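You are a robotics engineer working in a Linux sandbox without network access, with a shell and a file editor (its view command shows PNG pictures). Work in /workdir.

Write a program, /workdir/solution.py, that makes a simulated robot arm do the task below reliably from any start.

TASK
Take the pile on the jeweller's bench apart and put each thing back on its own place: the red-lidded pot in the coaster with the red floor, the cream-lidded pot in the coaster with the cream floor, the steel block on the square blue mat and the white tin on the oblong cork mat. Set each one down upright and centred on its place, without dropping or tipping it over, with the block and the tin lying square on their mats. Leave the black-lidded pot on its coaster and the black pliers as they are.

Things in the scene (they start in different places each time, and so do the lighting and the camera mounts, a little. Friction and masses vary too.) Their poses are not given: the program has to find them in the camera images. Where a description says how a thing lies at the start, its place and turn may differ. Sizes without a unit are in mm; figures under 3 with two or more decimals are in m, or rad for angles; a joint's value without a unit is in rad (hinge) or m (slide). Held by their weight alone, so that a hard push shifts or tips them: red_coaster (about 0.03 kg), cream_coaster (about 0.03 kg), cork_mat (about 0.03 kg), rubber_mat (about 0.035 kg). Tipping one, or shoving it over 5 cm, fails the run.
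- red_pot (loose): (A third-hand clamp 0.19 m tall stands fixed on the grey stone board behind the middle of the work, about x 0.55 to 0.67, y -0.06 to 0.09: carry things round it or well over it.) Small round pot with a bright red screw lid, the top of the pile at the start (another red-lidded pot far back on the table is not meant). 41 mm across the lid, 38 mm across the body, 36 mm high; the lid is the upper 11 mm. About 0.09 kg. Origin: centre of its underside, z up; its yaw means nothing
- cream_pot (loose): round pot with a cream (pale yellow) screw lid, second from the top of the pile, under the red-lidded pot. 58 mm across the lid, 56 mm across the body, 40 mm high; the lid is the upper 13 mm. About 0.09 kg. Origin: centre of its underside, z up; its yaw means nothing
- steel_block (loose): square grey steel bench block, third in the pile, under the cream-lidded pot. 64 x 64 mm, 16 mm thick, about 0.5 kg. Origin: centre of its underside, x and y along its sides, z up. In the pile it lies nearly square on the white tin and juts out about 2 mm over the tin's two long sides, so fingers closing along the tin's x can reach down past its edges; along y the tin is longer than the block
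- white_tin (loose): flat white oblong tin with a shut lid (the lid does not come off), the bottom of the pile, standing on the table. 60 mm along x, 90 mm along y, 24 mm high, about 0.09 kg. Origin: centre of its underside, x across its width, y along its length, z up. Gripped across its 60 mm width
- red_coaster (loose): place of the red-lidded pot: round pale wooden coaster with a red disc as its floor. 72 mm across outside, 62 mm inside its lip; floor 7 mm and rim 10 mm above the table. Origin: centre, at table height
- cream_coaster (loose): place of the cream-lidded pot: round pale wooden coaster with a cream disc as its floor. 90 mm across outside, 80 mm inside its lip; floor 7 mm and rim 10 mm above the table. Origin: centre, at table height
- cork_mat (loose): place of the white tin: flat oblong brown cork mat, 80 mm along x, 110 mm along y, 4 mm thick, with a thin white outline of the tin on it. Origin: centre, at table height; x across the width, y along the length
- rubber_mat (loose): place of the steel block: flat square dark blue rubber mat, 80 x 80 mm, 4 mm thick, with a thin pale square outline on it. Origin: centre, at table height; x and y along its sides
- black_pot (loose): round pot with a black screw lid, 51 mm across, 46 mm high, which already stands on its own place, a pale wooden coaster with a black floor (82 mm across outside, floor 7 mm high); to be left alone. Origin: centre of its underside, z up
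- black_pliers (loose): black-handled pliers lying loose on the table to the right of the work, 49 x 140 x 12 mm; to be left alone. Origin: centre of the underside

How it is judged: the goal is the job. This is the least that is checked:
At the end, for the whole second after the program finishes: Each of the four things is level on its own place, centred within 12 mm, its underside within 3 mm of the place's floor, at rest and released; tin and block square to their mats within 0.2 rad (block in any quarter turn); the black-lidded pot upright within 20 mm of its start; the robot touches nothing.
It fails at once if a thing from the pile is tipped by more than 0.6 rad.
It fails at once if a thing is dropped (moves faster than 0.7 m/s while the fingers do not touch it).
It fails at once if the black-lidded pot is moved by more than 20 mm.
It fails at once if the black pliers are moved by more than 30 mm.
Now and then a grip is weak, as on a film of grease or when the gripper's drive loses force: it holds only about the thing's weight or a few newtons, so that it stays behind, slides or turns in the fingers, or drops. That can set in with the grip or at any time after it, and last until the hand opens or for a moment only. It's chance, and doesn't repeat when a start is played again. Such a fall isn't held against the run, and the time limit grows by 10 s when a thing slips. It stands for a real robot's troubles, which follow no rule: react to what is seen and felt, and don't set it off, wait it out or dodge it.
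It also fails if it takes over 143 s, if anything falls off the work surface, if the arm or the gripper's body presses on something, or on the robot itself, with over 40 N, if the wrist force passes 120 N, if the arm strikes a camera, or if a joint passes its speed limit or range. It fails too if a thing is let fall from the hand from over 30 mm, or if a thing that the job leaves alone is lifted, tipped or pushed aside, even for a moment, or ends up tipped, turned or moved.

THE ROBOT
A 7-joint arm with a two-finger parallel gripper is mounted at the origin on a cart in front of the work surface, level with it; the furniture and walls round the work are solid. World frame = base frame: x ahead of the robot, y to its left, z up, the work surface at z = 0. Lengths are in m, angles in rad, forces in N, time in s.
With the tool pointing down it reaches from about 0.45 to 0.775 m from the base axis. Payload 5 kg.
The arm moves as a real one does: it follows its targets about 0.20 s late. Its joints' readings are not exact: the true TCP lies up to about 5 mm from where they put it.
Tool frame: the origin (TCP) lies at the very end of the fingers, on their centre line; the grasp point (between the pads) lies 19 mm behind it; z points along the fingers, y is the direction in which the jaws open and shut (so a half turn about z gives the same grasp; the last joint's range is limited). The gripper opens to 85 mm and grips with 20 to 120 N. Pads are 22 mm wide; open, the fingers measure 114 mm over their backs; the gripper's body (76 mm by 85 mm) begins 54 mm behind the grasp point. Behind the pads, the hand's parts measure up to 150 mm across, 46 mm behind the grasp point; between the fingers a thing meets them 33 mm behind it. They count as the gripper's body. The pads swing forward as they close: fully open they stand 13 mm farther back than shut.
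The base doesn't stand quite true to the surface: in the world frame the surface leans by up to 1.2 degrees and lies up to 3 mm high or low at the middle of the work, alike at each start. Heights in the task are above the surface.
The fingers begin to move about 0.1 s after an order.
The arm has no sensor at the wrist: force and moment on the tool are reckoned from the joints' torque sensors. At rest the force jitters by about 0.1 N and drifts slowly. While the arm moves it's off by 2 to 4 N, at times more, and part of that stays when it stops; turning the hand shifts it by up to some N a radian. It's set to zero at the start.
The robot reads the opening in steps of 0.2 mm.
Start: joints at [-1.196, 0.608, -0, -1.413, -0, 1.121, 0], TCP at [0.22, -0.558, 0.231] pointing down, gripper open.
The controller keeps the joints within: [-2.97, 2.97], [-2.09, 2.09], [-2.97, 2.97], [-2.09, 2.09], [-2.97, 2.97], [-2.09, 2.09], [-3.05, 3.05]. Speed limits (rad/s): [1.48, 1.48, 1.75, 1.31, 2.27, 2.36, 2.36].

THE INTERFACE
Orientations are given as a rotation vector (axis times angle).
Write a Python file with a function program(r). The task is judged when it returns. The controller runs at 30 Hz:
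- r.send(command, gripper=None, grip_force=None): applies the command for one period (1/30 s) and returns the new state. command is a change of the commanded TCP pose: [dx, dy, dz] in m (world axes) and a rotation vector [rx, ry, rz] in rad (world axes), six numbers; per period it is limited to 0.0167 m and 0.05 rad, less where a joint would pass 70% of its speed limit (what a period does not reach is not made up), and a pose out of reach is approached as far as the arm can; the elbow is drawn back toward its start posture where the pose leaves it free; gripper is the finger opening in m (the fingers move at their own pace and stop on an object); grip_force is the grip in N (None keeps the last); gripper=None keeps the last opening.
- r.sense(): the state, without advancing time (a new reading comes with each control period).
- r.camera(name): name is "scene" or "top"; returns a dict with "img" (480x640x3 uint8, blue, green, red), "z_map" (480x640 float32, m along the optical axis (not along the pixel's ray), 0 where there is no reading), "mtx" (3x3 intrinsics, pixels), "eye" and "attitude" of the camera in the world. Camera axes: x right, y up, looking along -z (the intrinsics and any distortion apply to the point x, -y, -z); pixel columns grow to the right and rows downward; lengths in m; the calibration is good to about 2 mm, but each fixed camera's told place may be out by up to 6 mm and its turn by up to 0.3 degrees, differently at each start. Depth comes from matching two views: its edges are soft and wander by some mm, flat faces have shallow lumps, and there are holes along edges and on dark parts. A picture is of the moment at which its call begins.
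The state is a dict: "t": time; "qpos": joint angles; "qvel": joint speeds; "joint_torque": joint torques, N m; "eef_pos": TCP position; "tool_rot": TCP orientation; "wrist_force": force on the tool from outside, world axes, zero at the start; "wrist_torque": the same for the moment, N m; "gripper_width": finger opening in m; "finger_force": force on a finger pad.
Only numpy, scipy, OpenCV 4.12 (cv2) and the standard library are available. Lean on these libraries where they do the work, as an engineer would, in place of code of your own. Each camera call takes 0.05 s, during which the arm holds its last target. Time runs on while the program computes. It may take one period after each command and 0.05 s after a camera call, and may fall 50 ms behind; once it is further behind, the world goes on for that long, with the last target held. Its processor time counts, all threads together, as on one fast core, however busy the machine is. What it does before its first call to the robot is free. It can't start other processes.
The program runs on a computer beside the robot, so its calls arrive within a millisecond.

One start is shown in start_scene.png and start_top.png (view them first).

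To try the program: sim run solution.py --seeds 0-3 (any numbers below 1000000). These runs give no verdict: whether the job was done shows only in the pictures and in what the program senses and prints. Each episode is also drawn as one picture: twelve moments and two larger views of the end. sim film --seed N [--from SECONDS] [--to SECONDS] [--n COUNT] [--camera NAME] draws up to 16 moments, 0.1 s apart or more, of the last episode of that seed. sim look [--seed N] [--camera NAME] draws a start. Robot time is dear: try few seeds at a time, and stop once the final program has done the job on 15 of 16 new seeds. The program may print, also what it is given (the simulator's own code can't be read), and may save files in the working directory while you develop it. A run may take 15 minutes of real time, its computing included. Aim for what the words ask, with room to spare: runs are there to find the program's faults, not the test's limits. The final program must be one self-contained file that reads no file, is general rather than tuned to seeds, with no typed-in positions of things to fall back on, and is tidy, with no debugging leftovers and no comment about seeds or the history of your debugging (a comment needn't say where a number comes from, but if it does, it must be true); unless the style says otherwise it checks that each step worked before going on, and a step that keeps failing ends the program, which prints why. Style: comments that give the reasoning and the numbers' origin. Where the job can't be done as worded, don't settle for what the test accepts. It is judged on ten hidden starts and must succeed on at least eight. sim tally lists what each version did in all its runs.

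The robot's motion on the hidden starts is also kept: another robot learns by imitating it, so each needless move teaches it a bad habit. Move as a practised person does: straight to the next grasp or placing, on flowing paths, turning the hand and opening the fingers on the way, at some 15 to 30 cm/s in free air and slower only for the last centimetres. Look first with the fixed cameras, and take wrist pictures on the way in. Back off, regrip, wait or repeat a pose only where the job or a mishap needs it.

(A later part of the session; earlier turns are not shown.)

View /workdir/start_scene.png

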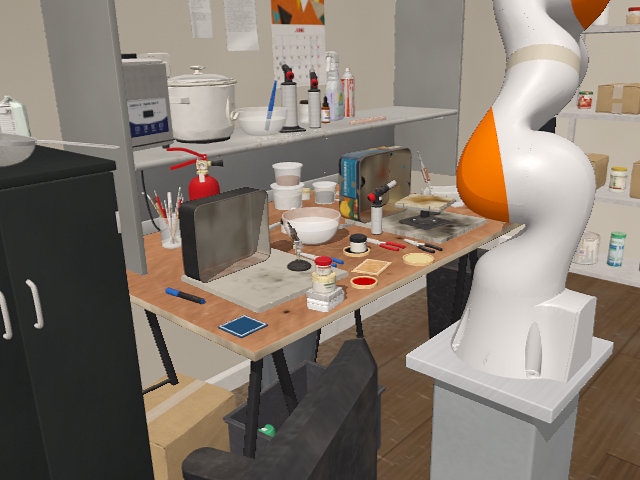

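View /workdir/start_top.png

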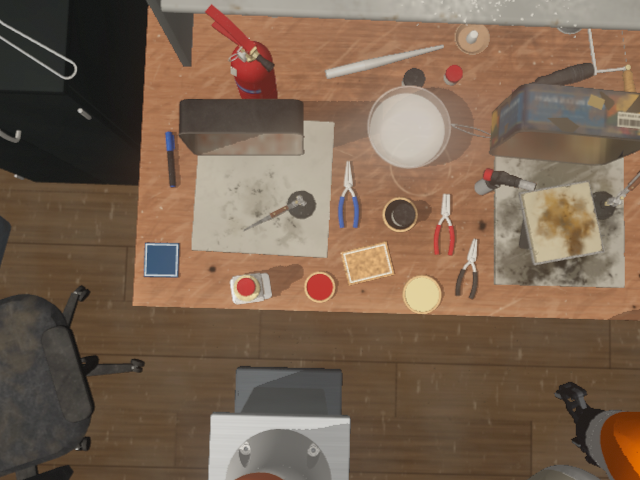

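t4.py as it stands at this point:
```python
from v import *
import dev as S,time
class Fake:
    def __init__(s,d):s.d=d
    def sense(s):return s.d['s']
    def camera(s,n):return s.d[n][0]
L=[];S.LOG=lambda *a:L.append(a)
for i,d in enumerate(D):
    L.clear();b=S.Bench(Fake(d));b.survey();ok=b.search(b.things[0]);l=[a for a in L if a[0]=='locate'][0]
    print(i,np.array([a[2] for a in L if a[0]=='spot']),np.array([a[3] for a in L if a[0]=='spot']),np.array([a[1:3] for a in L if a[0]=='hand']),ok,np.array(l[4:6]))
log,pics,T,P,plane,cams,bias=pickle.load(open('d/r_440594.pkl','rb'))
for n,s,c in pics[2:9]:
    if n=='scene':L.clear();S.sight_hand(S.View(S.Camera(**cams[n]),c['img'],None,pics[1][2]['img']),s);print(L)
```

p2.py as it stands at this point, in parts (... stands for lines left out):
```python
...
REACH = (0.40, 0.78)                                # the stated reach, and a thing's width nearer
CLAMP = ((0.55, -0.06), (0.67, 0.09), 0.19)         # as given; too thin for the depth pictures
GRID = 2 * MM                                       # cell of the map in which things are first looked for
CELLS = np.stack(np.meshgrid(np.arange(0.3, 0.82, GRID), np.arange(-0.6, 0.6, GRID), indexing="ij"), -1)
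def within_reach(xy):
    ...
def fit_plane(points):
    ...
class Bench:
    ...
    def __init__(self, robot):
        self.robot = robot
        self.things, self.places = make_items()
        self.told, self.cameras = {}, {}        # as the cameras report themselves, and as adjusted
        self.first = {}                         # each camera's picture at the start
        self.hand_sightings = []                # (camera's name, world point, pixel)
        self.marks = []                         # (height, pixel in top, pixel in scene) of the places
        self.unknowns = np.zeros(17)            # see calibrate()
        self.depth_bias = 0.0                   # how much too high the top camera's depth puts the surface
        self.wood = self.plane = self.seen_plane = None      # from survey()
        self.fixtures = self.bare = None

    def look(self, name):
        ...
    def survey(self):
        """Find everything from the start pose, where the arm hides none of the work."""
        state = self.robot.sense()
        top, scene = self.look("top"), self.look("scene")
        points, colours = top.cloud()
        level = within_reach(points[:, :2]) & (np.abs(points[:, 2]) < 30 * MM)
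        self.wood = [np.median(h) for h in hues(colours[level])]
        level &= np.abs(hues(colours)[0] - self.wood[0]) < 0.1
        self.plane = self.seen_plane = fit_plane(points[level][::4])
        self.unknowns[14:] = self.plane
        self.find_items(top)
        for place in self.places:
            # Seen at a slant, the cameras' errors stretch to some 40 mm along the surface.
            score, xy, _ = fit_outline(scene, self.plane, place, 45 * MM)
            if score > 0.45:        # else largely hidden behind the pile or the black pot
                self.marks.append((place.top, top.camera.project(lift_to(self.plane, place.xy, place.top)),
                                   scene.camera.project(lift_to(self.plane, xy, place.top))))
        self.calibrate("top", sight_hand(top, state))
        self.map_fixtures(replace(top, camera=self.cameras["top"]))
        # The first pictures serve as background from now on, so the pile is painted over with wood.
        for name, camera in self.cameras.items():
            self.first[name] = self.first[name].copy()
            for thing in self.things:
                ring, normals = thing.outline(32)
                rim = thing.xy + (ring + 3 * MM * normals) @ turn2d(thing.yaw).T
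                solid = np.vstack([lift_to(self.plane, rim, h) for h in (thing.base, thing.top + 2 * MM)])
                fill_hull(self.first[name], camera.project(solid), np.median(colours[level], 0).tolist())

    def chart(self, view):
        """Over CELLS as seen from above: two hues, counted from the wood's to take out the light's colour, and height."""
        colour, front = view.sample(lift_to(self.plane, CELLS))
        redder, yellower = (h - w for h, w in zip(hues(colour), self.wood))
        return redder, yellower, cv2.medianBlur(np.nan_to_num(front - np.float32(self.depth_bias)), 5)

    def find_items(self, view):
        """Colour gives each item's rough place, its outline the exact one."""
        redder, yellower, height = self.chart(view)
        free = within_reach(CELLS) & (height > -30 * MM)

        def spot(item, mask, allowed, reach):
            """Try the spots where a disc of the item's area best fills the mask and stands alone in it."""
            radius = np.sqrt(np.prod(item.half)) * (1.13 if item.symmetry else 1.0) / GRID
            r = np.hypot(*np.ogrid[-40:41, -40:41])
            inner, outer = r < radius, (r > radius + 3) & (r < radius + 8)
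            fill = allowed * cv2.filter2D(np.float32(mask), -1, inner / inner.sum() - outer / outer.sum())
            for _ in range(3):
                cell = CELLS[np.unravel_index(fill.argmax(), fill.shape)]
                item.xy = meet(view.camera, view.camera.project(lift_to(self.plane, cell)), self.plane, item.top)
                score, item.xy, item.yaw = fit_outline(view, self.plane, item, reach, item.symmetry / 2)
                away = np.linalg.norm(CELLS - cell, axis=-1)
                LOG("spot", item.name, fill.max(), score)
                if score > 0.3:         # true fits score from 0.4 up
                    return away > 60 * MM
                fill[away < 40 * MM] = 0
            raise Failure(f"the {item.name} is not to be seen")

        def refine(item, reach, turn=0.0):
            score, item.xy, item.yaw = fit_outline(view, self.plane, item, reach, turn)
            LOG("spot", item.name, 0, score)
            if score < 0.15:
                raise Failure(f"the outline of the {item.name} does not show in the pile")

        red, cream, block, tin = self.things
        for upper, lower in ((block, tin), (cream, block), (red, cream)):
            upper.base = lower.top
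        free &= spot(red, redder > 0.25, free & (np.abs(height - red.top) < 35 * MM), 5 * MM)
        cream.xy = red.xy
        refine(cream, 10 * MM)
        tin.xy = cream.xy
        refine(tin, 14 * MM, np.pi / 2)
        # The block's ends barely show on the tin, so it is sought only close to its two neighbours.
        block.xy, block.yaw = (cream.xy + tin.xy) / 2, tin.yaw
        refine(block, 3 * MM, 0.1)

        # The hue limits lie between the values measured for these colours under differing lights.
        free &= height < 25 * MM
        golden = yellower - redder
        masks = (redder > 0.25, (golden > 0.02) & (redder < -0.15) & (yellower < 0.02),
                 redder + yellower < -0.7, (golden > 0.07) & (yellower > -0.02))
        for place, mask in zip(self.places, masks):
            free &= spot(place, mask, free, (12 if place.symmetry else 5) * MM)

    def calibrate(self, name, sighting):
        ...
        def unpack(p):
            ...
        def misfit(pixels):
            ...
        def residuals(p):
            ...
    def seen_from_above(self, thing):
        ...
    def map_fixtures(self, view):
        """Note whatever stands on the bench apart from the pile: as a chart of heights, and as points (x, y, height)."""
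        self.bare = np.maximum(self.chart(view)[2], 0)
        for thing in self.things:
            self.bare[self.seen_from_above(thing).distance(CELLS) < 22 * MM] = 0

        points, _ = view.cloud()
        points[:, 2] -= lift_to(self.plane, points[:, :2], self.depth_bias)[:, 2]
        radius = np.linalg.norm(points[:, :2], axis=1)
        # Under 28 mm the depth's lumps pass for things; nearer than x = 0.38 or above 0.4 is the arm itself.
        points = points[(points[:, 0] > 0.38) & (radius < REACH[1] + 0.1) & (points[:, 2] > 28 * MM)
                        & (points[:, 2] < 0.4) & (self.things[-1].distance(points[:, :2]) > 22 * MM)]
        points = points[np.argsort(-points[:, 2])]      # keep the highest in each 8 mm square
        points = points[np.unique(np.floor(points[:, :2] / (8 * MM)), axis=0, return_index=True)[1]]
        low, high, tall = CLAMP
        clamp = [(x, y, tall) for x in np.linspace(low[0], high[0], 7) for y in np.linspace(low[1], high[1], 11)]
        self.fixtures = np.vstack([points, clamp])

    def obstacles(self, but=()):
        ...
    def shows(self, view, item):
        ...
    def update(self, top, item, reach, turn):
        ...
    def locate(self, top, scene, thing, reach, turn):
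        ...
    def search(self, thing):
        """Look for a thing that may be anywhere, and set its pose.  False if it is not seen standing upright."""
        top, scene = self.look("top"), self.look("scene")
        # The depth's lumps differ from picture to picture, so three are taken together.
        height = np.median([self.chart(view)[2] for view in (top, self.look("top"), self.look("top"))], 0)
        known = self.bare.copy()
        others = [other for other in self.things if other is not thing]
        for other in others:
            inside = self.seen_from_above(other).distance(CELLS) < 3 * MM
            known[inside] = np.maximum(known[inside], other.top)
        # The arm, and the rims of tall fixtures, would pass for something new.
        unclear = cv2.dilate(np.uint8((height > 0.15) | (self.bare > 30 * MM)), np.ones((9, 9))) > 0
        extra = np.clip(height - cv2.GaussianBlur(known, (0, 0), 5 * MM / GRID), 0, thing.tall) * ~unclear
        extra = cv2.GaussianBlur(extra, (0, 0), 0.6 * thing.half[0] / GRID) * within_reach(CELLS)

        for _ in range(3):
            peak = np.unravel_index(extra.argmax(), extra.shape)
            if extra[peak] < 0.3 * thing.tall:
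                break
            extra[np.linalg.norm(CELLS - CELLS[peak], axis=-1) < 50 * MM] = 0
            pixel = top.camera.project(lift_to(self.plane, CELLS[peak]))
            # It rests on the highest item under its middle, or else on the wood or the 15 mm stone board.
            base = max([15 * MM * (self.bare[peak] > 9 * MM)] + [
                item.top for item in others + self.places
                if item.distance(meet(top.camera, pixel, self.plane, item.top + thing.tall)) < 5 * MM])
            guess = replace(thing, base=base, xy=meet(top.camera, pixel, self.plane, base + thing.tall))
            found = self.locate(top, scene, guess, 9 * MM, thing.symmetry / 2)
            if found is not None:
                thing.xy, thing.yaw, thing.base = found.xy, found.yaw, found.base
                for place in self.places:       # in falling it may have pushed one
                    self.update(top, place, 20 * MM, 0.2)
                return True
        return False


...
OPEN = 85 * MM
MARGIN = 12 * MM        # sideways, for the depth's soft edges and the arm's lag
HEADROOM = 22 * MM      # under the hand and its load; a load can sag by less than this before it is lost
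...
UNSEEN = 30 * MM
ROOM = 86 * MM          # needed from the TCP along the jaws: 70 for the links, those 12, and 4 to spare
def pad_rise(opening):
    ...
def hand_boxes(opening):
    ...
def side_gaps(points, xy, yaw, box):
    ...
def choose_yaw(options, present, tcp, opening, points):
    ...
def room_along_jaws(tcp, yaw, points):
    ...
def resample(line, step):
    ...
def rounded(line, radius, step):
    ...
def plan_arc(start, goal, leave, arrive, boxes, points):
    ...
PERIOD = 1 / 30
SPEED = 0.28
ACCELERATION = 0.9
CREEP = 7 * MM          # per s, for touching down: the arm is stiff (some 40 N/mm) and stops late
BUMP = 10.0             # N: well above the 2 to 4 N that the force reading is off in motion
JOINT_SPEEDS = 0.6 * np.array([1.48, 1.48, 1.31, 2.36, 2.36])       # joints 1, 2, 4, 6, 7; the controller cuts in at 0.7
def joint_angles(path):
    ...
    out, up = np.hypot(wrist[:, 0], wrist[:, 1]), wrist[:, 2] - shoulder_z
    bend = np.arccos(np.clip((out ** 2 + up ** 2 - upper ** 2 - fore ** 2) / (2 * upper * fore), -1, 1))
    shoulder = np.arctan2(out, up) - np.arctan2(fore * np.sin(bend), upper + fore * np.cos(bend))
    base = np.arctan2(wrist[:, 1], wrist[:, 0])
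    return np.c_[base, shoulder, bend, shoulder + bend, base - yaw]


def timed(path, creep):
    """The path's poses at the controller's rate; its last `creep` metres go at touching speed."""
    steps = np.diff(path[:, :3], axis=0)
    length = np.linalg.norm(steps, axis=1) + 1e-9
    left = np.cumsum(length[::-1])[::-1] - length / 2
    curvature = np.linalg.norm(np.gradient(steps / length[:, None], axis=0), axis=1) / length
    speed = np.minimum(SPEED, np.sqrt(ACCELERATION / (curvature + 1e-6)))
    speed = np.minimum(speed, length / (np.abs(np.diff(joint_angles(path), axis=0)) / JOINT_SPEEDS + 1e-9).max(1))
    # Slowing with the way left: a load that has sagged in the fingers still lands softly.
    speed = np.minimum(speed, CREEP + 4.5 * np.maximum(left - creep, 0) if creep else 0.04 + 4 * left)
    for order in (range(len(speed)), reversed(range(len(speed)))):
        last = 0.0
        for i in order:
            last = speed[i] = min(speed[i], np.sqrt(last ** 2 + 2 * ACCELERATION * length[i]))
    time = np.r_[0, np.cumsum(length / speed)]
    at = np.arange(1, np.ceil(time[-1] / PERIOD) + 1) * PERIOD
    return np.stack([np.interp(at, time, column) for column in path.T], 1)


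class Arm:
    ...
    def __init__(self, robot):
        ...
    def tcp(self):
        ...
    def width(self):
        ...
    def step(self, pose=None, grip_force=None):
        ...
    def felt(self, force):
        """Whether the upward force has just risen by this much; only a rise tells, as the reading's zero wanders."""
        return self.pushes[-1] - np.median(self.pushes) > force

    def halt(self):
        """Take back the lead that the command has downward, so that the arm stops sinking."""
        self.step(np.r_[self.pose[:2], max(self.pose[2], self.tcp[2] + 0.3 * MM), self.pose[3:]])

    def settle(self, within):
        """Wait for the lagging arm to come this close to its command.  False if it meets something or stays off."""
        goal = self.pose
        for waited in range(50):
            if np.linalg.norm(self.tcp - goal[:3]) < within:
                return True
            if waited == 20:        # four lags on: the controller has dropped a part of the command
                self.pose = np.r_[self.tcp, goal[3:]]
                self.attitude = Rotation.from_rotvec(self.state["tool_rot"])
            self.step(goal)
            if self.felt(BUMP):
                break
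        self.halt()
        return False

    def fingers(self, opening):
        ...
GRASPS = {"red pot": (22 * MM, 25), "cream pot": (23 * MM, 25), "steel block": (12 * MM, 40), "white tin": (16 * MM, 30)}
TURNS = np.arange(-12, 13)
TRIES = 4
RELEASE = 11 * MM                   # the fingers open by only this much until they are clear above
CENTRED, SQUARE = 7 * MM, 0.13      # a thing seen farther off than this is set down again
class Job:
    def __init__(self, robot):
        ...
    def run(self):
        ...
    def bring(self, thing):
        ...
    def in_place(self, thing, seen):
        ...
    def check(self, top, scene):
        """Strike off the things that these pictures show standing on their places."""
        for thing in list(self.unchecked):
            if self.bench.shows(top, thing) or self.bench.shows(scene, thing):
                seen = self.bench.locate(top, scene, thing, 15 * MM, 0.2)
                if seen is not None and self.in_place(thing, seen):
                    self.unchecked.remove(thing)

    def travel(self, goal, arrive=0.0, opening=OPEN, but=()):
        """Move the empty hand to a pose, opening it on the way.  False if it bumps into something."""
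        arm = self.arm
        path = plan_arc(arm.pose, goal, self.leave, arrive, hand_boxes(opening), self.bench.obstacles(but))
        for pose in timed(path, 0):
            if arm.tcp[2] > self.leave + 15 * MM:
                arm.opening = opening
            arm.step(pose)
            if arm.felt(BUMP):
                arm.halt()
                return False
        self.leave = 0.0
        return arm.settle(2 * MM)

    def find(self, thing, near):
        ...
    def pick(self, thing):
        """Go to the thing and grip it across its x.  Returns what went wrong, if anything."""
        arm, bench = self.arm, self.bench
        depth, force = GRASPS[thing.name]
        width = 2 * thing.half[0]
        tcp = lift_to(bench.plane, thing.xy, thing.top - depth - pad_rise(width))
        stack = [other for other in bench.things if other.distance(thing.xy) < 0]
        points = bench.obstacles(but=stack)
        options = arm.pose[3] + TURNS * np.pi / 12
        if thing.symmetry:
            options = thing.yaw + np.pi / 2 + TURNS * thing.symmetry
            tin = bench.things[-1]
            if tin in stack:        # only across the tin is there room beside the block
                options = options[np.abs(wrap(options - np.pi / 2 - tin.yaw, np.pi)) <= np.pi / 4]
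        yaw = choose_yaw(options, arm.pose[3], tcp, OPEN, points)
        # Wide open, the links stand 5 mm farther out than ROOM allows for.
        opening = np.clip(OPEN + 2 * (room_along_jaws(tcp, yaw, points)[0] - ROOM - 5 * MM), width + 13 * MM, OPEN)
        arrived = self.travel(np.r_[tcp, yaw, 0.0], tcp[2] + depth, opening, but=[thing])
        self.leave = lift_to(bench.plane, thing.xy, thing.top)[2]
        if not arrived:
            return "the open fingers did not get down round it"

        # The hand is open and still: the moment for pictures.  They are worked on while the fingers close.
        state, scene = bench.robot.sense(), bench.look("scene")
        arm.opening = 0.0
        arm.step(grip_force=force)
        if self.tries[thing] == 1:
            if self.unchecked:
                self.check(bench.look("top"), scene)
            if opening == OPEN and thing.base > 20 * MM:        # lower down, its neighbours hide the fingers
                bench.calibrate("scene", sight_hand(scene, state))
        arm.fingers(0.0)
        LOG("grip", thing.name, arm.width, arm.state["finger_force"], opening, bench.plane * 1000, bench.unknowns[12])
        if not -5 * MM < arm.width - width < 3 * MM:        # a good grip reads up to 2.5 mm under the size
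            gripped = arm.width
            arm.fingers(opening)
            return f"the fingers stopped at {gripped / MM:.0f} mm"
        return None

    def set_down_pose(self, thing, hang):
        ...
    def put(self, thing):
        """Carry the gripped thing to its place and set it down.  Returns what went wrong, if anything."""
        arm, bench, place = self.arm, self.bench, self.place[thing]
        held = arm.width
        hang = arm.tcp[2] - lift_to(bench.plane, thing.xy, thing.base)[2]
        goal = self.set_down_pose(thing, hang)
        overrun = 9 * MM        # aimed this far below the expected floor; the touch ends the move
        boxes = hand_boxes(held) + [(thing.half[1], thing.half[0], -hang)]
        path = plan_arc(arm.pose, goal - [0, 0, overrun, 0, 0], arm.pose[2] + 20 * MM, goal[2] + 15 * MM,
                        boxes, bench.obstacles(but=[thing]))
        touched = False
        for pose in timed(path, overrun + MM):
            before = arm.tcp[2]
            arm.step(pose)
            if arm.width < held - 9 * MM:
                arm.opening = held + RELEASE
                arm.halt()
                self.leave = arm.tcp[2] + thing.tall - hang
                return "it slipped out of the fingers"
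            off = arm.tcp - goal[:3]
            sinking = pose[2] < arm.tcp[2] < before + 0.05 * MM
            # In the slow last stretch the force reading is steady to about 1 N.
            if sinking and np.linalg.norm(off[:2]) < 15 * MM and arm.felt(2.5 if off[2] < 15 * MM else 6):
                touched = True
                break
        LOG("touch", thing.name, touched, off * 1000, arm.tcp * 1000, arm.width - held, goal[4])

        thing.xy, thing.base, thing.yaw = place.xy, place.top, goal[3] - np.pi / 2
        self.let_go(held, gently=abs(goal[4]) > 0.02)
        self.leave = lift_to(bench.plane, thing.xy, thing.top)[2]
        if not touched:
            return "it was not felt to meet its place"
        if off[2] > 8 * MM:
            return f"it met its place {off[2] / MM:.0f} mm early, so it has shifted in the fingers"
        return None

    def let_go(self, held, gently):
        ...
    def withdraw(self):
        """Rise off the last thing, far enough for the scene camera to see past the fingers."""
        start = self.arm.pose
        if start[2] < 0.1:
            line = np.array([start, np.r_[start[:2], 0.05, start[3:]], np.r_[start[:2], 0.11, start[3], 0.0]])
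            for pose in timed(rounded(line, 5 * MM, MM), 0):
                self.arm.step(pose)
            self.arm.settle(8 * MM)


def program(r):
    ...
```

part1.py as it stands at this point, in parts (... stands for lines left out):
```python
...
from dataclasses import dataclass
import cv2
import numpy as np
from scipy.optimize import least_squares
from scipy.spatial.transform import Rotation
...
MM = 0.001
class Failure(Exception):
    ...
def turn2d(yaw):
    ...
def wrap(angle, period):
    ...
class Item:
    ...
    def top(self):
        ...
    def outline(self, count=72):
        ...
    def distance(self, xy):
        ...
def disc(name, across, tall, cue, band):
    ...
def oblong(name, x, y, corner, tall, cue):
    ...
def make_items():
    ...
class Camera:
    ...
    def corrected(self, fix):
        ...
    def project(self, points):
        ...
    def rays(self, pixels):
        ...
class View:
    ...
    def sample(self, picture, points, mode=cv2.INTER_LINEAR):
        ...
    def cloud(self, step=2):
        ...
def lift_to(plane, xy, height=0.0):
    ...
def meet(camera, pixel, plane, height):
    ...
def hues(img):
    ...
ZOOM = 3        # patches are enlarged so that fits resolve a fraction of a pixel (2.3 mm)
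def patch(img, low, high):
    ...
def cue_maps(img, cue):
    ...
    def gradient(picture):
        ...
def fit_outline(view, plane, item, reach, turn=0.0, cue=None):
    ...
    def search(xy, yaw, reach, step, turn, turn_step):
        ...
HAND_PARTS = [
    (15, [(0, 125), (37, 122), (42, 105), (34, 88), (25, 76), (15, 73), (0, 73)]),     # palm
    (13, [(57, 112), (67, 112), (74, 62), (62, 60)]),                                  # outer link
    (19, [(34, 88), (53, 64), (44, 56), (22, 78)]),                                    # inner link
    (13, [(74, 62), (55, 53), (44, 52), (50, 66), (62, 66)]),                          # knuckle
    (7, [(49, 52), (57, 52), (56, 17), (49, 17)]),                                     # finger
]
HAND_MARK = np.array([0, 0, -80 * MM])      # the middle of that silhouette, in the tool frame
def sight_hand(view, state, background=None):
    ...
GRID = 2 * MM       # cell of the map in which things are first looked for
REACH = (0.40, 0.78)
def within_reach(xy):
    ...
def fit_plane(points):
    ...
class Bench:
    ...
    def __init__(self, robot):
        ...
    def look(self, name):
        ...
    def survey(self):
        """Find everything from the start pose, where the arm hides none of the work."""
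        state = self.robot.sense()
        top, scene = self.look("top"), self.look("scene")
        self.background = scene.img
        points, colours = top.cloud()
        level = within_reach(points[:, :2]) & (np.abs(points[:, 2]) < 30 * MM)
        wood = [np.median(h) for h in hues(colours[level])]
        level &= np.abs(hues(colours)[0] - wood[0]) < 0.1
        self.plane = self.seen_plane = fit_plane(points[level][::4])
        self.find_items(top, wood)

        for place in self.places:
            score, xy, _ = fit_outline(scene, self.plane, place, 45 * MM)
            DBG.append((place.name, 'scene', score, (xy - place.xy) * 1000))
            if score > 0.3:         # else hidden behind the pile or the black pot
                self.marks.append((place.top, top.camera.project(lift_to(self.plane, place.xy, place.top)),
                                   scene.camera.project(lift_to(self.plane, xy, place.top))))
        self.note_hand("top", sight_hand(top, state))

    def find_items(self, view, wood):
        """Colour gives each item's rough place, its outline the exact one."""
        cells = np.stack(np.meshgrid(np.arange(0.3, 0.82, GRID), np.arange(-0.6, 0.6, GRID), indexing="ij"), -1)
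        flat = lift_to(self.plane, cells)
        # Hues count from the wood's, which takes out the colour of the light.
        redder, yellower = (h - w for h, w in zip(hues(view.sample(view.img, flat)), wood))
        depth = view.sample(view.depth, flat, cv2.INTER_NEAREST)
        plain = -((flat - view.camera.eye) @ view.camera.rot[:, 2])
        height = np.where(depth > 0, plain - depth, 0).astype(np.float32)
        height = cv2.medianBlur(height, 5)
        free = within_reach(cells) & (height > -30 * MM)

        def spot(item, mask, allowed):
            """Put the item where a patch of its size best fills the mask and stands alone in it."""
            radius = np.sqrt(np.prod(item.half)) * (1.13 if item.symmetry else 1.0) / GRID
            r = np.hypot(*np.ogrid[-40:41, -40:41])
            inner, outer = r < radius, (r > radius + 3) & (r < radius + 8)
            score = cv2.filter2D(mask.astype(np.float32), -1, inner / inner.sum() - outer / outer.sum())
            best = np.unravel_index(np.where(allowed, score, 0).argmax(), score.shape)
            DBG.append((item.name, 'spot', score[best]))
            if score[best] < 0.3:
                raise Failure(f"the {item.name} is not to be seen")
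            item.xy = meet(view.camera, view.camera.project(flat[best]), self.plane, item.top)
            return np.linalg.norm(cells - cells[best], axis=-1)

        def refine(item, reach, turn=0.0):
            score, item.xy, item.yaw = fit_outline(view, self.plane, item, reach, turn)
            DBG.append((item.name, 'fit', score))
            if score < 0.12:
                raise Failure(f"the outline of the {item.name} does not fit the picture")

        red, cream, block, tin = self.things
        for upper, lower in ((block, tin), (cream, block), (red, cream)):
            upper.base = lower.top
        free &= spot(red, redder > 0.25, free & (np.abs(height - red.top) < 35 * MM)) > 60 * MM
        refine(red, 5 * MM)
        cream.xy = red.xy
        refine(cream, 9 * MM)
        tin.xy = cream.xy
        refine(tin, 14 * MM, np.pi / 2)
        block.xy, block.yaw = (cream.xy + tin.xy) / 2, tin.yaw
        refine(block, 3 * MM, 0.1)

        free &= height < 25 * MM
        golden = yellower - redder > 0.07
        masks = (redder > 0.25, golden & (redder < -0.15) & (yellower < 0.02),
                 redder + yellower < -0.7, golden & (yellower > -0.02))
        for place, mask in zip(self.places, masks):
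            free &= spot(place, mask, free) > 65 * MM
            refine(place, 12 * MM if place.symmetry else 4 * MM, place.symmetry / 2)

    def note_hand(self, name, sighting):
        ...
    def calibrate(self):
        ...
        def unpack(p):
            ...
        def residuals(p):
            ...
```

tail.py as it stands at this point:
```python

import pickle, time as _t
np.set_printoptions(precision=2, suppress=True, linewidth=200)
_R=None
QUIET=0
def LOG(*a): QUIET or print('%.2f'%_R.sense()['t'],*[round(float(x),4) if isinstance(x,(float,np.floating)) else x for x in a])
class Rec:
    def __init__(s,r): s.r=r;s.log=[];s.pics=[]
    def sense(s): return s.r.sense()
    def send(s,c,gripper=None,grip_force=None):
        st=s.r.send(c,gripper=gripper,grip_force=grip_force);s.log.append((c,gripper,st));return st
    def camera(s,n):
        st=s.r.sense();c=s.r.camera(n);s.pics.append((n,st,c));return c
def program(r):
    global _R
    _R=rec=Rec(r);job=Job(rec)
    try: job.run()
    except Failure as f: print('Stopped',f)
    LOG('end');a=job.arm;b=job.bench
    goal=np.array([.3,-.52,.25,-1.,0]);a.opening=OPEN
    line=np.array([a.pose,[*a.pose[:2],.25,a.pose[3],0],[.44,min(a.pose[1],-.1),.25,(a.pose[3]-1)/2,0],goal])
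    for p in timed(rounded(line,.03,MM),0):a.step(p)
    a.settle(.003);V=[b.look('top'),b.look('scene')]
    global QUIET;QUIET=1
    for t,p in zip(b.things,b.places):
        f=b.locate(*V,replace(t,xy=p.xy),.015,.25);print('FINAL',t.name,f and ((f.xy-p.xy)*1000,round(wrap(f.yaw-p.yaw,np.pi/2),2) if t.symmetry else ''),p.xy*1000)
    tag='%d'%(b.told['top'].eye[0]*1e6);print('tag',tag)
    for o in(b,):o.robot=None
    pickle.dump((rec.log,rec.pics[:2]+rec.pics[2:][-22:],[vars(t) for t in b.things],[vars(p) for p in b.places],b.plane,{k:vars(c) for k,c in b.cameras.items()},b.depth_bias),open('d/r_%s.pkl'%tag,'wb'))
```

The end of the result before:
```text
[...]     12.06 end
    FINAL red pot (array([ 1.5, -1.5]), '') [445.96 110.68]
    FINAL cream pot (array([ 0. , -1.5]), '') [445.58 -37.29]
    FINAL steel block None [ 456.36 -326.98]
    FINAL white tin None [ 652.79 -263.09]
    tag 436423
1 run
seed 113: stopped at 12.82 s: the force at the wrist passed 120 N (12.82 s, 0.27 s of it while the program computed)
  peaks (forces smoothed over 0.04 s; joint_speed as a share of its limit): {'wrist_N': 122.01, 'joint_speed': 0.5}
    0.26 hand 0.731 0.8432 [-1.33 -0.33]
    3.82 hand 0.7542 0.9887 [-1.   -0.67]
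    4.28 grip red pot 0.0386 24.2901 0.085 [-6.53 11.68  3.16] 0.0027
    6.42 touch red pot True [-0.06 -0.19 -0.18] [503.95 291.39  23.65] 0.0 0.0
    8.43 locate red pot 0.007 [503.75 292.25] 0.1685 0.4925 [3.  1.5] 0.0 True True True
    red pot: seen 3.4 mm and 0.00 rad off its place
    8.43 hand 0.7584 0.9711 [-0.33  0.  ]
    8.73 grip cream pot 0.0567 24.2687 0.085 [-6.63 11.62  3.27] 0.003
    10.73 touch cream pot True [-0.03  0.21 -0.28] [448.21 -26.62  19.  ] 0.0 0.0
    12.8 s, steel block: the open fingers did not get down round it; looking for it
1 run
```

```bash
cd /workdir; python3 - <<'E'
s=open('p2.py').read()
s=s.replace("""        for pose in timed(path, 0):
            if arm.tcp[2] > self.leave + 15 * MM:
                arm.opening = opening
            arm.step(pose)
            if arm.felt(BUMP):
                arm.halt()
                return False
""","""        for pose in timed(path, *ending):
            if arm.tcp[2] > self.leave - 5 * MM or np.linalg.norm(arm.tcp[:2] - path[0, :2]) > 10 * MM:
                arm.opening = opening
            arm.step(pose)
            if arm.felt(BUMP):
                arm.recoil()
                return False
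""").replace("opening=OPEN, but=()):","opening=OPEN, but=(), ending=()):")
s=s.replace("""        arrived = self.travel(np.r_[tcp, yaw, 0.0], tcp[2] + depth, opening, but=[thing])
""","""        # A thing that has fallen is less surely placed, so the fingertips pass its top slowly.
        ending = (25 * MM, depth) if self.tries[thing] > 1 else ()
        arrived = self.travel(np.r_[tcp, yaw, 0.0], tcp[2] + depth, opening, [thing], ending)
""")
s=s.replace('''def timed(path, creep):
    """The path's poses at the controller's rate; its last `creep` metres go at touching speed."""''','''def timed(path, end_speed=30 * MM, end_length=0.0):
    """The path's poses at the controller's rate; its last end_length goes at end_speed."""''')
s=s.replace("CREEP + 4.5 * np.maximum(left - creep, 0) if creep else 0.04 + 4 * left)","end_speed + 4.5 * np.maximum(left - end_length, 0))")
s=s.replace("timed(path, overrun + MM)","timed(path, CREEP, overrun + MM)").replace("5 * MM, MM), 0):","5 * MM, MM)):")
s=s.replace('''    def settle(self''','''    def recoil(self):
        """After a bump: get off it upward, and let the force die down."""
        clear = np.r_[self.tcp + [0, 0, 8 * MM], self.pose[3:]]
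        for _ in range(10):
            self.step(clear)

    def settle(self''').replace("""                break
        self.halt()
        return False""","""                break
        self.recoil()
        return False""")
s=s.replace('''        """Over CELLS as seen from above: two hues, counted from the wood's to take out the light's colour, and height."""''','''        """Over CELLS as seen from above: colour, and height by the depth."""''')
s=s.replace('''        redder, yellower = (h - w for h, w in zip(hues(colour), self.wood))
        return redder, yellower, cv2''','''        return colour, cv2''').replace("self.chart(view)[2]","self.chart(view)[1]")
s=s.replace('''    def find_items(self, view):''','''    def find_items(self, view, wood):''').replace('''        redder, yellower, height = self.chart(view)
''','''        colour, height = self.chart(view)
        # Hues count from the wood's, which takes out the colour of the light.
        redder, yellower = (h - w for h, w in zip(hues(colour), wood))
''').replace("self.find_items(top)","self.find_items(top, wood)").replace("self.wood = self.plane","self.plane").replace("self.wood","wood")
s=s.replace("(golden > 0.02) & (redder < -0.15) & (yellower < 0.02),","(golden > 0.02) & (redder < -0.15) & (yellower < 0.02) & (colour.max(2) > 95),")
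s=s.replace("if score > 0.3:         # true fits score from 0.4 up","if score > 0.32:        # true fits scored from 0.41 up, wrong ones about 0.2")
open('p2.py','w').write(s)
s=open('tail.py').read()
s=s.replace(",.03,MM),0)",",.03,MM))")
open('tail.py','w').write(s)
E
cat p1.py p2.py tail.py > dev.py; OPENBLAS_NUM_THREADS=1 python3 t4.py | cut -c1-100 | sed -n '9p;23p;25p' &&  for s in 109-109 113-113 134-134 139-139; do sim run dev.py --seeds $s > o$s.txt & done; wait; cat o109-109.txt o113-113.txt o134-134.txt o139-139.txt| grep -v -e spot -e update -e drawn -e printed -e " hand 0" -e locate
```

```text
8 [0.99 0.   0.   0.   0.98 0.84 0.83 0.86 0.64] [0.75 0.57 0.55 0.46 0.85 0.21 0.63 0.64 0.54] [[0.
22 [1.   0.   0.   0.   0.96 0.84 0.77 0.88 0.62] [0.78 0.42 0.54 0.49 0.84 0.18 0.73 0.64 0.51] [[0
24 [0.98 0.   0.   0.   0.97 0.89 0.82 0.64] [0.71 0.36 0.5  0.46 0.83 0.65 0.57 0.52] [[0.73 0.84]]
seed 109: ran (31.13 s, 0.42 s of it while the program computed)
  peaks (forces smoothed over 0.04 s; joint_speed as a share of its limit): {'wrist_N': 32.17, 'joint_speed': 0.6}
    3.36 grip red pot 0.0386 24.3044 0.085 [-11.02   8.48   6.16] 0.0054
    3.9 s, red pot: it slipped out of the fingers; looking for it
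    red pot: seen 290.1 mm and 0.00 rad off its place
    9.12 grip red pot 0.0386 24.3358 0.085 [-11.02   8.48   6.16] 0.0054
    11.46 touch red pot True [-0.01 -0.27  0.79] [445.73 110.49  22.59] 0.0 0.0
    red pot: seen 2.3 mm and 0.00 rad off its place
    14.14 grip cream pot 0.0567 24.4754 0.085 [-10.94   8.54   6.14] 0.0053
    16.48 touch cream pot True [-0.01 -0.12 -3.11] [445.58 -37.54  17.19] 0.0002 0.0
    cream pot: seen 1.5 mm and 0.00 rad off its place
    18.86 grip steel block 0.0632 40.6076 0.085 [-10.91   8.51   6.38] 0.0052
    20.93 touch steel block True [-0.17  0.28 -0.58] [ 456.3  -326.67    0.08] -0.0002 0.0
    23.11 grip white tin 0.059 30.5888 0.085 [-10.91   8.51   6.38] 0.0052
    25.11 touch white tin True [-0.3   0.12  0.87] [ 651.16 -263.37   11.35] -0.0002 0.2197
    steel block: seen 5.4 mm and 0.01 rad off its place
    white tin: seen 4.5 mm and 0.02 rad off its place
    Done: all four things were seen standing on their places.
    26.61 end
    FINAL red pot (array([ 0.9, -2.1]), '') [446.03 110.91]
    FINAL cream pot (array([ 0. , -1.5]), '') [445.64 -37.33]
    FINAL steel block (array([-1.5,  2.7]), np.float64(0.04)) [ 456.38 -326.97]
    FINAL white tin (array([-3.,  0.]), np.float64(0.07)) [ 652.79 -263.12]
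    tag 436423
1 run
seed 113: ran (27.57 s, 0.34 s of it while the program computed)
  peaks (forces smoothed over 0.04 s; joint_speed as a share of its limit): {'wrist_N': 23.11, 'joint_speed': 0.6}
    4.29 grip red pot 0.0386 24.2995 0.085 [-6.45 11.6   3.74] 0.0025
    6.39 touch red pot True [-0.1  -0.21 -0.04] [504.05 291.34  23.78] 0.0 0.0
    red pot: seen 3.4 mm and 0.00 rad off its place
    8.74 grip cream pot 0.0567 24.4529 0.085 [-6.6  11.59  3.54] 0.003
    10.74 touch cream pot True [-0.03  0.21 -0.29] [448.42 -26.66  19.59] 0.0 0.0
    cream pot: seen 2.2 mm and 0.00 rad off its place
    13.43 grip steel block 0.0632 40.1987 0.085 [-6.63 11.61  3.33] 0.0031
    16.56 touch steel block True [-0.31  0.19  0.21] [ 651.9  -262.47   -1.36] -0.0002 0.0
    steel block: seen 0.0 mm and 0.04 rad off its place
    19.91 grip white tin 0.059 30.372 0.085 [-6.63 11.61  3.33] 0.0031
    22.81 touch white tin True [-0.03  0.16  0.02] [ 455.49 -311.89    3.66] 0.0 0.0
    white tin: seen 2.1 mm and 0.03 rad off its place
    Done: all four things were seen standing on their places.
    23.98 end
    FINAL red pot (array([3. , 1.5]), '') [503.28 292.23]
    FINAL cream pot (array([-0.6, -2.1]), '') [447.97 -26.75]
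    FINAL steel block (array([0., 0.]), np.float64(0.04)) [ 652.28 -262.64]
    FINAL white tin (array([ 1.5, -1.2]), np.float64(0.03)) [ 455.52 -312.07]
    tag 467735
1 run
seed 134: ran (27.31 s, 0.34 s of it while the program computed)
  peaks (forces smoothed over 0.04 s; joint_speed as a share of its limit): {'wrist_N': 42.47, 'joint_speed': 0.56}
    3.37 grip red pot 0.0386 24.3287 0.085 [-10.75   9.78   6.42] 0.0081
    6.33 touch red pot True [-0.07 -0.3   1.02] [493.03 286.02  23.87] 0.0 0.0
    red pot: seen 1.5 mm and 0.00 rad off its place
    9.72 grip cream pot 0.0567 24.7138 0.085 [-10.68   9.74   6.75] 0.008
    11.68 touch cream pot True [ 0.04 -0.22 -0.09] [441.15 -31.65  20.65] 0.0 0.0
    cream pot: seen 3.0 mm and 0.00 rad off its place
    13.83 grip steel block 0.0632 40.6638 0.085 [-10.58   9.76   6.98] 0.0079
    16.37 touch steel block True [-0.41  0.13  1.28] [ 660.23 -237.14    1.02] -0.0002 0.0
    steel block: seen 3.4 mm and 0.00 rad off its place
    18.88 grip white tin 0.059 30.8017 0.085 [-10.58   9.76   6.98] 0.0079
    21.25 touch white tin True [ 0.   -0.24  0.52] [453.76 101.54  10.71] -0.0002 -0.0
    white tin: seen 0.0 mm and 0.00 rad off its place
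    Done: all four things were seen standing on their places.
    22.38 end
    FINAL red pot (array([-0.9, -1.2]), '') [493.36 286.48]
    FINAL cream pot (array([ 0., -3.]), '') [441.29 -31.32]
    FINAL steel block (array([-3. ,  1.5]), np.float64(0.0)) [ 660.51 -237.28]
    FINAL white tin (array([-0.9, -0.6]), np.float64(-0.01)) [453.76 101.8 ]
    tag 461306
1 run
seed 139: ran (24.7 s, 0.37 s of it while the program computed)
  peaks (forces smoothed over 0.04 s; joint_speed as a share of its limit): {'wrist_N': 25.44, 'joint_speed': 0.6}
    3.45 grip red pot 0.0386 24.4127 0.085 [-7.85 12.3   4.99] 0.0017
    5.42 touch red pot True [ 0.03 -0.15 -0.42] [456.58 -48.89  19.37] 0.0 0.0
    red pot: seen 2.1 mm and 0.00 rad off its place
    7.53 grip cream pot 0.0567 24.787 0.085 [-7.79 12.24  5.34] 0.0016
    9.43 touch cream pot True [-0.    0.23 -0.22] [ 463.03 -309.82   16.7 ] 0.0 0.0
    cream pot: seen 1.5 mm and 0.00 rad off its place
    11.68 grip steel block 0.0632 41.6345 0.085 [-7.7  12.26  5.57] 0.0014
    14.08 touch steel block True [-0.15 -0.26 -0.23] [445.21 101.91   5.17] -0.0002 0.0
    steel block: seen 0.9 mm and 0.00 rad off its place
    16.63 grip white tin 0.059 31.1777 0.085 [-7.7  12.26  5.57] 0.0014
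    18.67 touch white tin True [-0.22  0.1   0.15] [ 651.17 -256.59    6.58] -0.0002 0.0679
    white tin: seen 2.1 mm and 0.00 rad off its place
    Done: all four things were seen standing on their places.
    20.17 end
    FINAL red pot (array([ 1.5, -1.5]), '') [456.89 -48.84]
    FINAL cream pot (array([0., 0.]), '') [ 463.2  -309.97]
    FINAL steel block (array([0.9, 0. ]), np.float64(0.0)) [445.37 102.31]
    FINAL white tin (array([-1.5, -1.5]), np.float64(0.0)) [ 651.67 -256.73]
    tag 468589
1 run
```

```bash
cd /workdir; sed -i 's/(golden > 0.02) & (redder < -0.15) & (yellower < 0.02) & (colour.max(2) > 95),/(golden > 0.02) \& (redder < -0.15) \& (yellower < 0.02) \& ~blue \& (colour.max(2) > 95),/; s/^                 redder + yellower < -0.7, (golden/                 blue, (golden/; s/^        golden = yellower - redder$/        golden, blue = yellower - redder, redder + yellower < -0.7/' p2.py
cat p1.py p2.py tail.py > dev.py; OPENBLAS_NUM_THREADS=1 python3 t4.py | cut -c1-100 | sed -n '9p;23p;25p'
mk(){ cat dev.py > drop$1.py; cat >> drop$1.py <<E
_put=Job.put;_st={'n':0}
def put(self,thing):
    if thing is self.bench.things[$2] and self.tries[thing]==1:
        rec=self.arm.robot;send=rec.send;p0=self.arm.tcp[:2];L=np.linalg.norm(self.place[thing].xy-p0)
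        def s(c,gripper=None,grip_force=None):
            if _st['n']<6 and (_st['n'] or np.linalg.norm(self.arm.tcp[:2]-self.place[thing].xy)<$3*L): _st['n']+=1;gripper=2*thing.half[0]+.003
            return send(c,gripper,grip_force)
        rec.send=s
    return _put(self,thing)
Job.put=put
E
sim run drop$1.py --seeds $1-$1 > o$1.txt; }
mk 200 0 .3 & mk 201 1 .25 & mk 202 2 .5 & mk 203 3 .6 & wait;  mk 204 0 .7 & mk 205 1 .8 & mk 206 2 .2 & mk 207 3 .25 & wait; cat o20?.txt | grep -v -e spot -e update -e printed -e " hand 0" -e " grip " -e "1 run"
```

```text
8 [0.99 0.   0.   0.   0.98 0.83 0.86 0.64] [0.75 0.57 0.55 0.46 0.85 0.63 0.64 0.54] [[0.6  0.87]] 
22 [1.   0.   0.   0.   0.96 0.77 0.88 0.62] [0.78 0.42 0.54 0.49 0.84 0.73 0.64 0.51] [[0.62 0.85]]
24 [0.98 0.   0.   0.   0.97 0.89 0.82 0.64] [0.71 0.36 0.5  0.46 0.83 0.65 0.57 0.52] [[0.73 0.84]]
seed 200: ran (31.32 s, 0.62 s of it while the program computed)
  peaks (forces smoothed over 0.04 s; joint_speed as a share of its limit): {'wrist_N': 101.1, 'joint_speed': 0.59}
    5.00 touch red pot True [ 1.28 -5.06 19.44] [447.48  -7.53  44.32] -0.0028 0.0
    5.2 s, red pot: it met its place 19 mm early, so it has shifted in the fingers; looking for it
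    7.12 locate red pot 0.007 [446.27  10.92] 0.2469 0.4991 [ 2.1 -3.9] 0.0 True True True
    red pot: seen 9.6 mm and 0.00 rad off its place
    11.62 touch red pot True [ 0.03  0.15 -0.03] [446.21  -2.22  22.08] 0.0 0.0
    13.67 locate red pot 0.007 [446.18  -2.37] 0.249 0.5153 [-0.6 -0.3] 0.0 True True True
    red pot: seen 0.7 mm and 0.00 rad off its place
    16.90 touch cream pot True [ 0.01 -0.23  0.15] [434.34 241.16  24.93] 0.0 0.0
    19.78 locate cream pot 0.007 [434.33 241.44] 0.2772 0.5767 [ 0. -3.] 0.0 True True True
    cream pot: seen 3.0 mm and 0.00 rad off its place
    21.68 touch steel block True [0.01 0.47 3.02] [ 439.94 -318.3     3.82] -0.0005 0.0
    23.47 locate steel block 0.004 [ 439.92 -318.78] 0.5632 0.8181 [-0.9  2.1] 0.01 False True True
    steel block: seen 2.3 mm and 0.01 rad off its place
    25.77 touch white tin True [-0.2   0.09 -0.26] [ 618.43 -253.49    5.3 ] -0.0002 0.0
    26.93 locate white tin 0.004 [ 618.62 -253.59] 0.5728 0.8397 [-3.   1.5] 0.0 False True True
    white tin: seen 3.4 mm and 0.00 rad off its place
    Done: all four things were seen standing on their places.
    26.93 end
    FINAL red pot (array([0., 0.]), '') [446.1   -2.32]
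    FINAL cream pot (array([ 0., -3.]), '') [434.33 241.44]
    FINAL steel block (array([0. , 1.5]), np.float64(0.03)) [ 439.92 -318.78]
    FINAL white tin (array([-1.8,  1.2]), np.float64(0.0)) [ 618.62 -253.59]
    tag 452262
seed 200 drawn, picture: /workdir/pics/film_106_200.png
seed 201: stopped at 14.32 s: the force at the wrist passed 120 N (14.32 s, 0.47 s of it while the program computed)
  peaks (forces smoothed over 0.04 s; joint_speed as a share of its limit): {'wrist_N': 127.05, 'joint_speed': 0.6}
    5.82 touch red pot True [-0.25  0.12  0.77] [ 668.07 -264.31   17.42] 0.0 0.0
    8.17 locate red pot 0.007 [ 668.35 -264.44] 0.2368 0.5747 [ 1.5 -1.5] 0.0 True False True
    red pot: seen 2.1 mm and 0.00 rad off its place
    10.6 s, cream pot: it slipped out of the fingers; looking for it
    12.83 locate cream pot 0.0 [455.17 186.84] 0.2155 0.5646 [  0.9 -10.5] 0.0 True True True
    cream pot: seen 89.0 mm and 0.00 rad off its place
seed 201 drawn, picture: /workdir/pics/film_108_201.png
seed 202: ran (32.72 s, 0.5 s of it while the program computed)
  peaks (forces smoothed over 0.04 s; joint_speed as a share of its limit): {'wrist_N': 42.45, 'joint_speed': 0.52}
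    6.24 touch red pot True [-0.03 -0.2  -0.07] [455.03 252.27  23.29] 0.0 0.0
    8.16 locate red pot 0.007 [455.02 252.6 ] 0.2733 0.5711 [ 1.2 -0.3] 0.0 False True False
    red pot: seen 1.2 mm and 0.00 rad off its place
    11.43 touch cream pot True [-0.02  0.22 -0.84] [ 441.09 -318.84   16.92] 0.0 0.0
    14.21 locate cream pot 0.007 [ 441.08 -319.01] 0.3297 0.6815 [ 1.5 -1.5] 0.0 True True True
    cream pot: seen 2.1 mm and 0.00 rad off its place
    16.0 s, steel block: it slipped out of the fingers; looking for it
    18.18 locate steel block 0.0 [ 481.73 -121.45] 0.8261 0.9579 [-5.1  3. ] -0.06 True True True
    steel block: seen 78.7 mm and 0.10 rad off its place
    22.60 touch steel block True [-0.16  0.31 -0.1 ] [ 488.91 -195.85    2.2 ] -0.0002 0.0
    24.95 locate red pot 0.007 [454.18 252.46] 0.2566 0.5742 [ 1.5 -1.5] 0.0 True True False
    red pot: seen 2.1 mm and 0.00 rad off its place
    24.95 locate cream pot 0.007 [ 441.05 -319.01] 0.3301 0.6821 [ 1.5 -1.5] 0.0 True True True
    cream pot: seen 2.1 mm and 0.00 rad off its place
    24.95 locate steel block 0.004 [ 489.07 -196.16] 0.8908 0.9597 [0.  1.5] -0.01 True True True
    steel block: seen 1.5 mm and 0.01 rad off its place
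    27.15 touch white tin True [-0.01  0.23 -0.28] [442.01 -38.37   8.32] -0.0002 0.0
    28.28 locate white tin 0.004 [442.02 -38.6 ] 0.4243 0.8512 [0. 0.] 0.0 False True True
    white tin: seen 0.0 mm and 0.00 rad off its place
    Done: all four things were seen standing on their places.
    28.28 end
    FINAL red pot (array([1.5, 0.6]), '') [454.17 252.46]
    FINAL cream pot (array([ 1.5, -1.5]), '') [ 441.05 -319.01]
    FINAL steel block (array([-0.3,  1.8]), np.float64(-0.01)) [ 489.07 -196.16]
    FINAL white tin (array([0., 0.]), np.float64(0.0)) [442.02 -38.6 ]
    tag 458843
seed 202 drawn, picture: /workdir/pics/film_105_202.png
seed 203: stopped at 24.22 s: the arm or the gripper's body pressed on something with over 40 N (gripper body on white_tin_c0) (24.22 s, 0.51 s of it while the program computed)
  peaks (forces smoothed over 0.04 s; joint_speed as a share of its limit): {'wrist_N': 35.52, 'joint_speed': 0.59}
    6.27 touch red pot True [ 0.01 -0.2  -1.11] [451.78  99.49  26.06] 0.0 0.0
    9.02 locate red pot 0.007 [451.77  99.68] 0.18 0.4326 [ 0.9 -2.1] 0.0 True True True
    red pot: seen 2.3 mm and 0.00 rad off its place
    11.75 touch cream pot True [-0.01 -0.23 -0.81] [443.18 -27.92  23.09] 0.0 0.0
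    14.00 locate cream pot 0.007 [443.18 -27.65] 0.3549 0.7142 [ 0.  -1.5] 0.0 True True True
    cream pot: seen 1.5 mm and 0.00 rad off its place
    16.23 touch steel block True [ 0.01 -0.07 -0.55] [ 453.99 -160.38    4.08] -0.0002 0.0
    18.05 locate steel block 0.004 [ 453.97 -160.21] 0.6105 0.7979 [-0.9  2.1] -0.01 False True False
    steel block: seen 2.3 mm and 0.01 rad off its place
    20.2 s, white tin: it slipped out of the fingers; looking for it
    22.68 locate white tin 0.0 [435.9   30.21] 0.1152 0.4686 [  9.9 -10.5] 0.41 True True True
    white tin: seen 233.1 mm and 0.05 rad off its place
seed 203 drawn, picture: /workdir/pics/film_107_203.png
seed 204: ran (37.88 s, 0.76 s of it while the program computed)
  peaks (forces smoothed over 0.04 s; joint_speed as a share of its limit): {'wrist_N': 35.46, 'joint_speed': 0.6}
    4.8 s, red pot: it slipped out of the fingers; looking for it
    6.99 locate red pot 0.0 [ 533.27 -212.84] -0.1307 0.0664 [10.5 -9.9] 0.0 True True True
    red pot: seen 57.7 mm and 0.00 rad off its place
    11.69 touch red pot True [ 0.39 -0.03  3.  ] [ 487.07 -214.87   21.68] -0.0002 0.0
    13.54 locate red pot 0.007 [ 486.62 -214.79] 0.0705 0.1374 [-12.3 -16.5] 0.0 False True True
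    17.21 touch cream pot True [-0.03 -0.3   0.47] [453.93 238.78  24.35] 0.0 0.0
    20.56 locate red pot 0.007 [ 486.77 -214.61] 0.0717 0.1355 [-12.3 -16.5] 0.0 False True True
    20.56 locate cream pot 0.007 [453.87 239.14] 0.2862 0.5868 [ 2.4 -2.4] 0.0 True True True
    cream pot: seen 3.4 mm and 0.00 rad off its place
    23.73 touch steel block True [-0.14 -0.28  0.45] [448.69 106.66   6.19] 0.0 0.0
    26.57 locate red pot 0.007 [ 486.77 -214.61] 0.0695 0.135 [-12.3 -16.5] 0.0 False True True
    26.57 locate steel block 0.004 [448.58 106.99] 0.8898 0.9536 [-0.9 -1.5] 0.01 True True True
    steel block: seen 1.7 mm and 0.01 rad off its place
    29.21 touch white tin True [ 0.13 -0.23  1.05] [438.98 -47.51   9.56] 0.0 0.0
    30.34 locate red pot 0.007 [ 486.77 -214.61] -0.2197 0.1047 [-16.5 -12. ] 0.0 True False True
    30.34 locate white tin 0.004 [438.88 -47.1 ] 0.4136 0.8301 [1.5 0. ] 0.01 False True True
    white tin: seen 1.5 mm and 0.01 rad off its place
    32.69 locate red pot 0.007 [ 459.04 -214.16] -0.2342 0.0721 [ 9.  -9.6] 0.0 True False True
    34.27 locate red pot 0.007 [ 459.04 -216.1 ] -0.2357 0.0646 [ 9.  -7.5] 0.0 True True True
    Stopped the red pot is not to be seen standing upright within reach
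    34.27 end
    FINAL red pot None [ 486.77 -214.61]
    FINAL cream pot (array([ 2.4, -2.7]), '') [453.87 239.14]
    FINAL steel block (array([-0.9, -1.5]), np.float64(0.01)) [448.58 106.99]
    FINAL white tin (array([ 2.1, -0.9]), np.float64(0.01)) [438.88 -47.1 ]
    tag 429301
seed 204 drawn, picture: /workdir/pics/film_110_204.png
seed 205: ran (41.66 s, 1.09 s of it while the program computed)
  peaks (forces smoothed over 0.04 s; joint_speed as a share of its limit): {'wrist_N': 32.37, 'joint_speed': 0.6}
    7.08 touch red pot True [-0.01 -0.28  0.53] [444.87 229.08  26.2 ] -0.0002 0.0
    10.50 locate red pot 0.007 [444.85 229.43] 0.2534 0.6222 [ 1.5 -0.6] 0.0 True True True
    red pot: seen 1.6 mm and 0.00 rad off its place
    12.2 s, cream pot: it slipped out of the fingers; looking for it
    14.35 locate cream pot 0.0 [ 550.67 -138.6 ] 0.7534 0.9236 [2.4 1.5] 0.0 True False True
    cream pot: seen 252.7 mm and 0.00 rad off its place
    19.97 touch cream pot True [-0.01 -0.24  0.37] [454.66  95.4   23.47] 0.0 0.0
    22.85 locate red pot 0.007 [444.85 229.43] 0.2531 0.6221 [ 1.5 -0.6] 0.0 True True True
    red pot: seen 1.6 mm and 0.00 rad off its place
    22.85 locate cream pot 0.007 [454.67  95.65] 0.3263 0.6859 [ 3. -3.] 0.0 True True True
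    cream pot: seen 4.2 mm and 0.00 rad off its place
    25.24 touch steel block True [ 0.11 -0.07  0.43] [ 451.57 -140.52    3.73] 0.0 -0.0
    27.36 locate steel block 0.004 [ 451.03 -140.53] 0.4858 0.8274 [0.3 3. ] 0.01 False True True
    steel block: seen 3.0 mm and 0.01 rad off its place
    28.1 s, white tin: it slipped out of the fingers; looking for it
    31.01 locate white tin 0.0 [ 634.58 -229.61] 0.8871 0.9127 [7.5 6. ] 0.01 True True True
    white tin: seen 219.6 mm and 1.50 rad off its place
    36.89 touch white tin True [0.17 0.14 0.79] [ 447.25 -324.49    6.53] 0.0 0.0
    38.06 locate red pot 0.007 [444.8  229.02] 0.2537 0.5944 [1.5 0. ] 0.0 True True True
    red pot: seen 1.5 mm and 0.00 rad off its place
    38.06 locate cream pot 0.007 [454.59  95.28] 0.3288 0.6856 [ 3. -3.] 0.0 True True True
    cream pot: seen 4.2 mm and 0.00 rad off its place
    38.12 locate steel block 0.004 [ 451.03 -140.53] 0.896 0.9755 [2.1 0.6] 0.01 True True True
    steel block: seen 2.2 mm and 0.01 rad off its place
    38.12 locate white tin 0.004 [ 447.12 -324.77] 0.5675 0.7756 [ 0.  -1.5] 0.02 False True True
    white tin: seen 1.5 mm and 0.02 rad off its place
    Done: all four things were seen standing on their places.
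    38.12 end
    FINAL red pot (array([1.5, 0. ]), '') [444.8  229.02]
    FINAL cream pot (array([ 3., -3.]), '') [454.59  95.27]
    FINAL steel block (array([2.1, 0.6]), np.float64(0.01)) [ 451.03 -140.53]
    FINAL white tin (array([ 0. , -0.9]), np.float64(0.02)) [ 447.12 -324.77]
    tag 434352
seed 205 drawn, picture: /workdir/pics/film_109_205.png
seed 206: ran (32.41 s, 0.79 s of it while the program computed)
  peaks (forces smoothed over 0.04 s; joint_speed as a share of its limit): {'wrist_N': 30.01, 'joint_speed': 0.57}
    5.62 touch red pot True [ 0.08 -0.16 -0.6 ] [446.47 -55.05  17.7 ] 0.0 0.0
    7.47 locate red pot 0.007 [446.26 -54.55] 0.2849 0.5705 [ 0.6 -2.4] 0.0 True True True
    red pot: seen 2.5 mm and 0.00 rad off its place
    9.67 touch cream pot True [-0.18  0.14 -0.14] [ 595.55 -264.64   16.03] 0.0 0.0
    12.02 locate cream pot 0.007 [ 595.71 -264.72] 0.085 0.2042 [ 0. -3.] 0.0 True False True
    cream pot: seen 3.0 mm and 0.00 rad off its place
    14.5 s, steel block: it slipped out of the fingers; looking for it
    16.78 locate steel block 0.0 [430.17 189.11] 0.8199 0.8561 [ 0.  -1.5] -0.46 True True True
    steel block: seen 66.2 mm and 0.14 rad off its place
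    20.80 touch steel block True [-0.17 -0.28  0.04] [444.8  251.89   7.43] -0.0003 0.0
    23.62 locate red pot 0.007 [446.51 -54.43] 0.2491 0.58 [ 0.  -1.5] 0.0 False True True
    red pot: seen 1.5 mm and 0.00 rad off its place
    23.62 locate cream pot 0.007 [ 595.71 -264.72] 0.0506 0.1435 [-0.9 -0.9] 0.0 True False True
    cream pot: seen 1.3 mm and 0.00 rad off its place
    23.68 locate steel block 0.004 [444.96 252.1 ] 0.7741 0.7959 [-0.9 -0.9] -0.02 True True True
    steel block: seen 1.3 mm and 0.02 rad off its place
    26.27 touch white tin True [-0.05 -0.25  0.26] [451.25  98.    10.2 ] -0.0002 0.0
    27.44 locate white tin 0.004 [451.31  98.15] 0.4106 0.8029 [ 1.2 -1.2] -0.02 False True True
    white tin: seen 1.7 mm and 0.02 rad off its place
    Done: all four things were seen standing on their places.
    27.44 end
    FINAL red pot (array([ 1.2, -3.3]), '') [446.51 -54.43]
    FINAL cream pot (array([ 0. , -1.5]), '') [ 595.71 -264.72]
    FINAL steel block (array([-0.6, -0.6]), np.float64(0.0)) [444.96 252.1 ]
    FINAL white tin (array([0., 0.]), np.float64(-0.02)) [451.31  98.15]
    tag 444486
seed 206 drawn, picture: /workdir/pics/film_112_206.png
seed 207: ran (25.24 s, 0.38 s of it while the program computed)
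  peaks (forces smoothed over 0.04 s; joint_speed as a share of its limit): {'wrist_N': 104.04, 'joint_speed': 0.6}
    6.45 touch red pot True [-0.03 -0.23 -0.5 ] [472.14 288.99  28.2 ] -0.0002 0.0
    8.97 locate red pot 0.007 [472.23 289.07] 0.2486 0.6155 [-2.7 -0.6] 0.0 True True True
    red pot: seen 2.8 mm and 0.00 rad off its place
    11.60 touch cream pot True [-0.02  0.26  0.05] [ 435.93 -309.9    20.11] 0.0 0.0
    13.85 locate cream pot 0.007 [ 435.93 -310.11] 0.3154 0.6563 [ 0.  -1.5] 0.0 True True True
    cream pot: seen 1.5 mm and 0.00 rad off its place
    16.02 touch steel block True [-0.15  0.3  -0.07] [ 461.05 -189.22    4.06] -0.0003 0.0
    17.83 locate steel block 0.004 [ 461.19 -189.43] 0.8225 0.9617 [-1.5  1.5] 0.01 True False True
    steel block: seen 2.1 mm and 0.01 rad off its place
    20.0 s, white tin: it slipped out of the fingers; looking for it
    Stopped the hand met something on its way out of the cameras' view
    20.37 end
    FINAL red pot (array([-2.7, -0.6]), '') [472.77 289.41]
    FINAL cream pot (array([ 0. , -1.5]), '') [ 436.07 -310.1 ]
    FINAL steel block (array([-1.5,  1.5]), np.float64(0.01)) [ 461.19 -189.43]
    FINAL white tin (array([-16.5,   1.5]), np.float64(0.09)) [ 670.19 -251.84]
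    tag 424037
seed 207 drawn, picture: /workdir/pics/film_111_207.png
```

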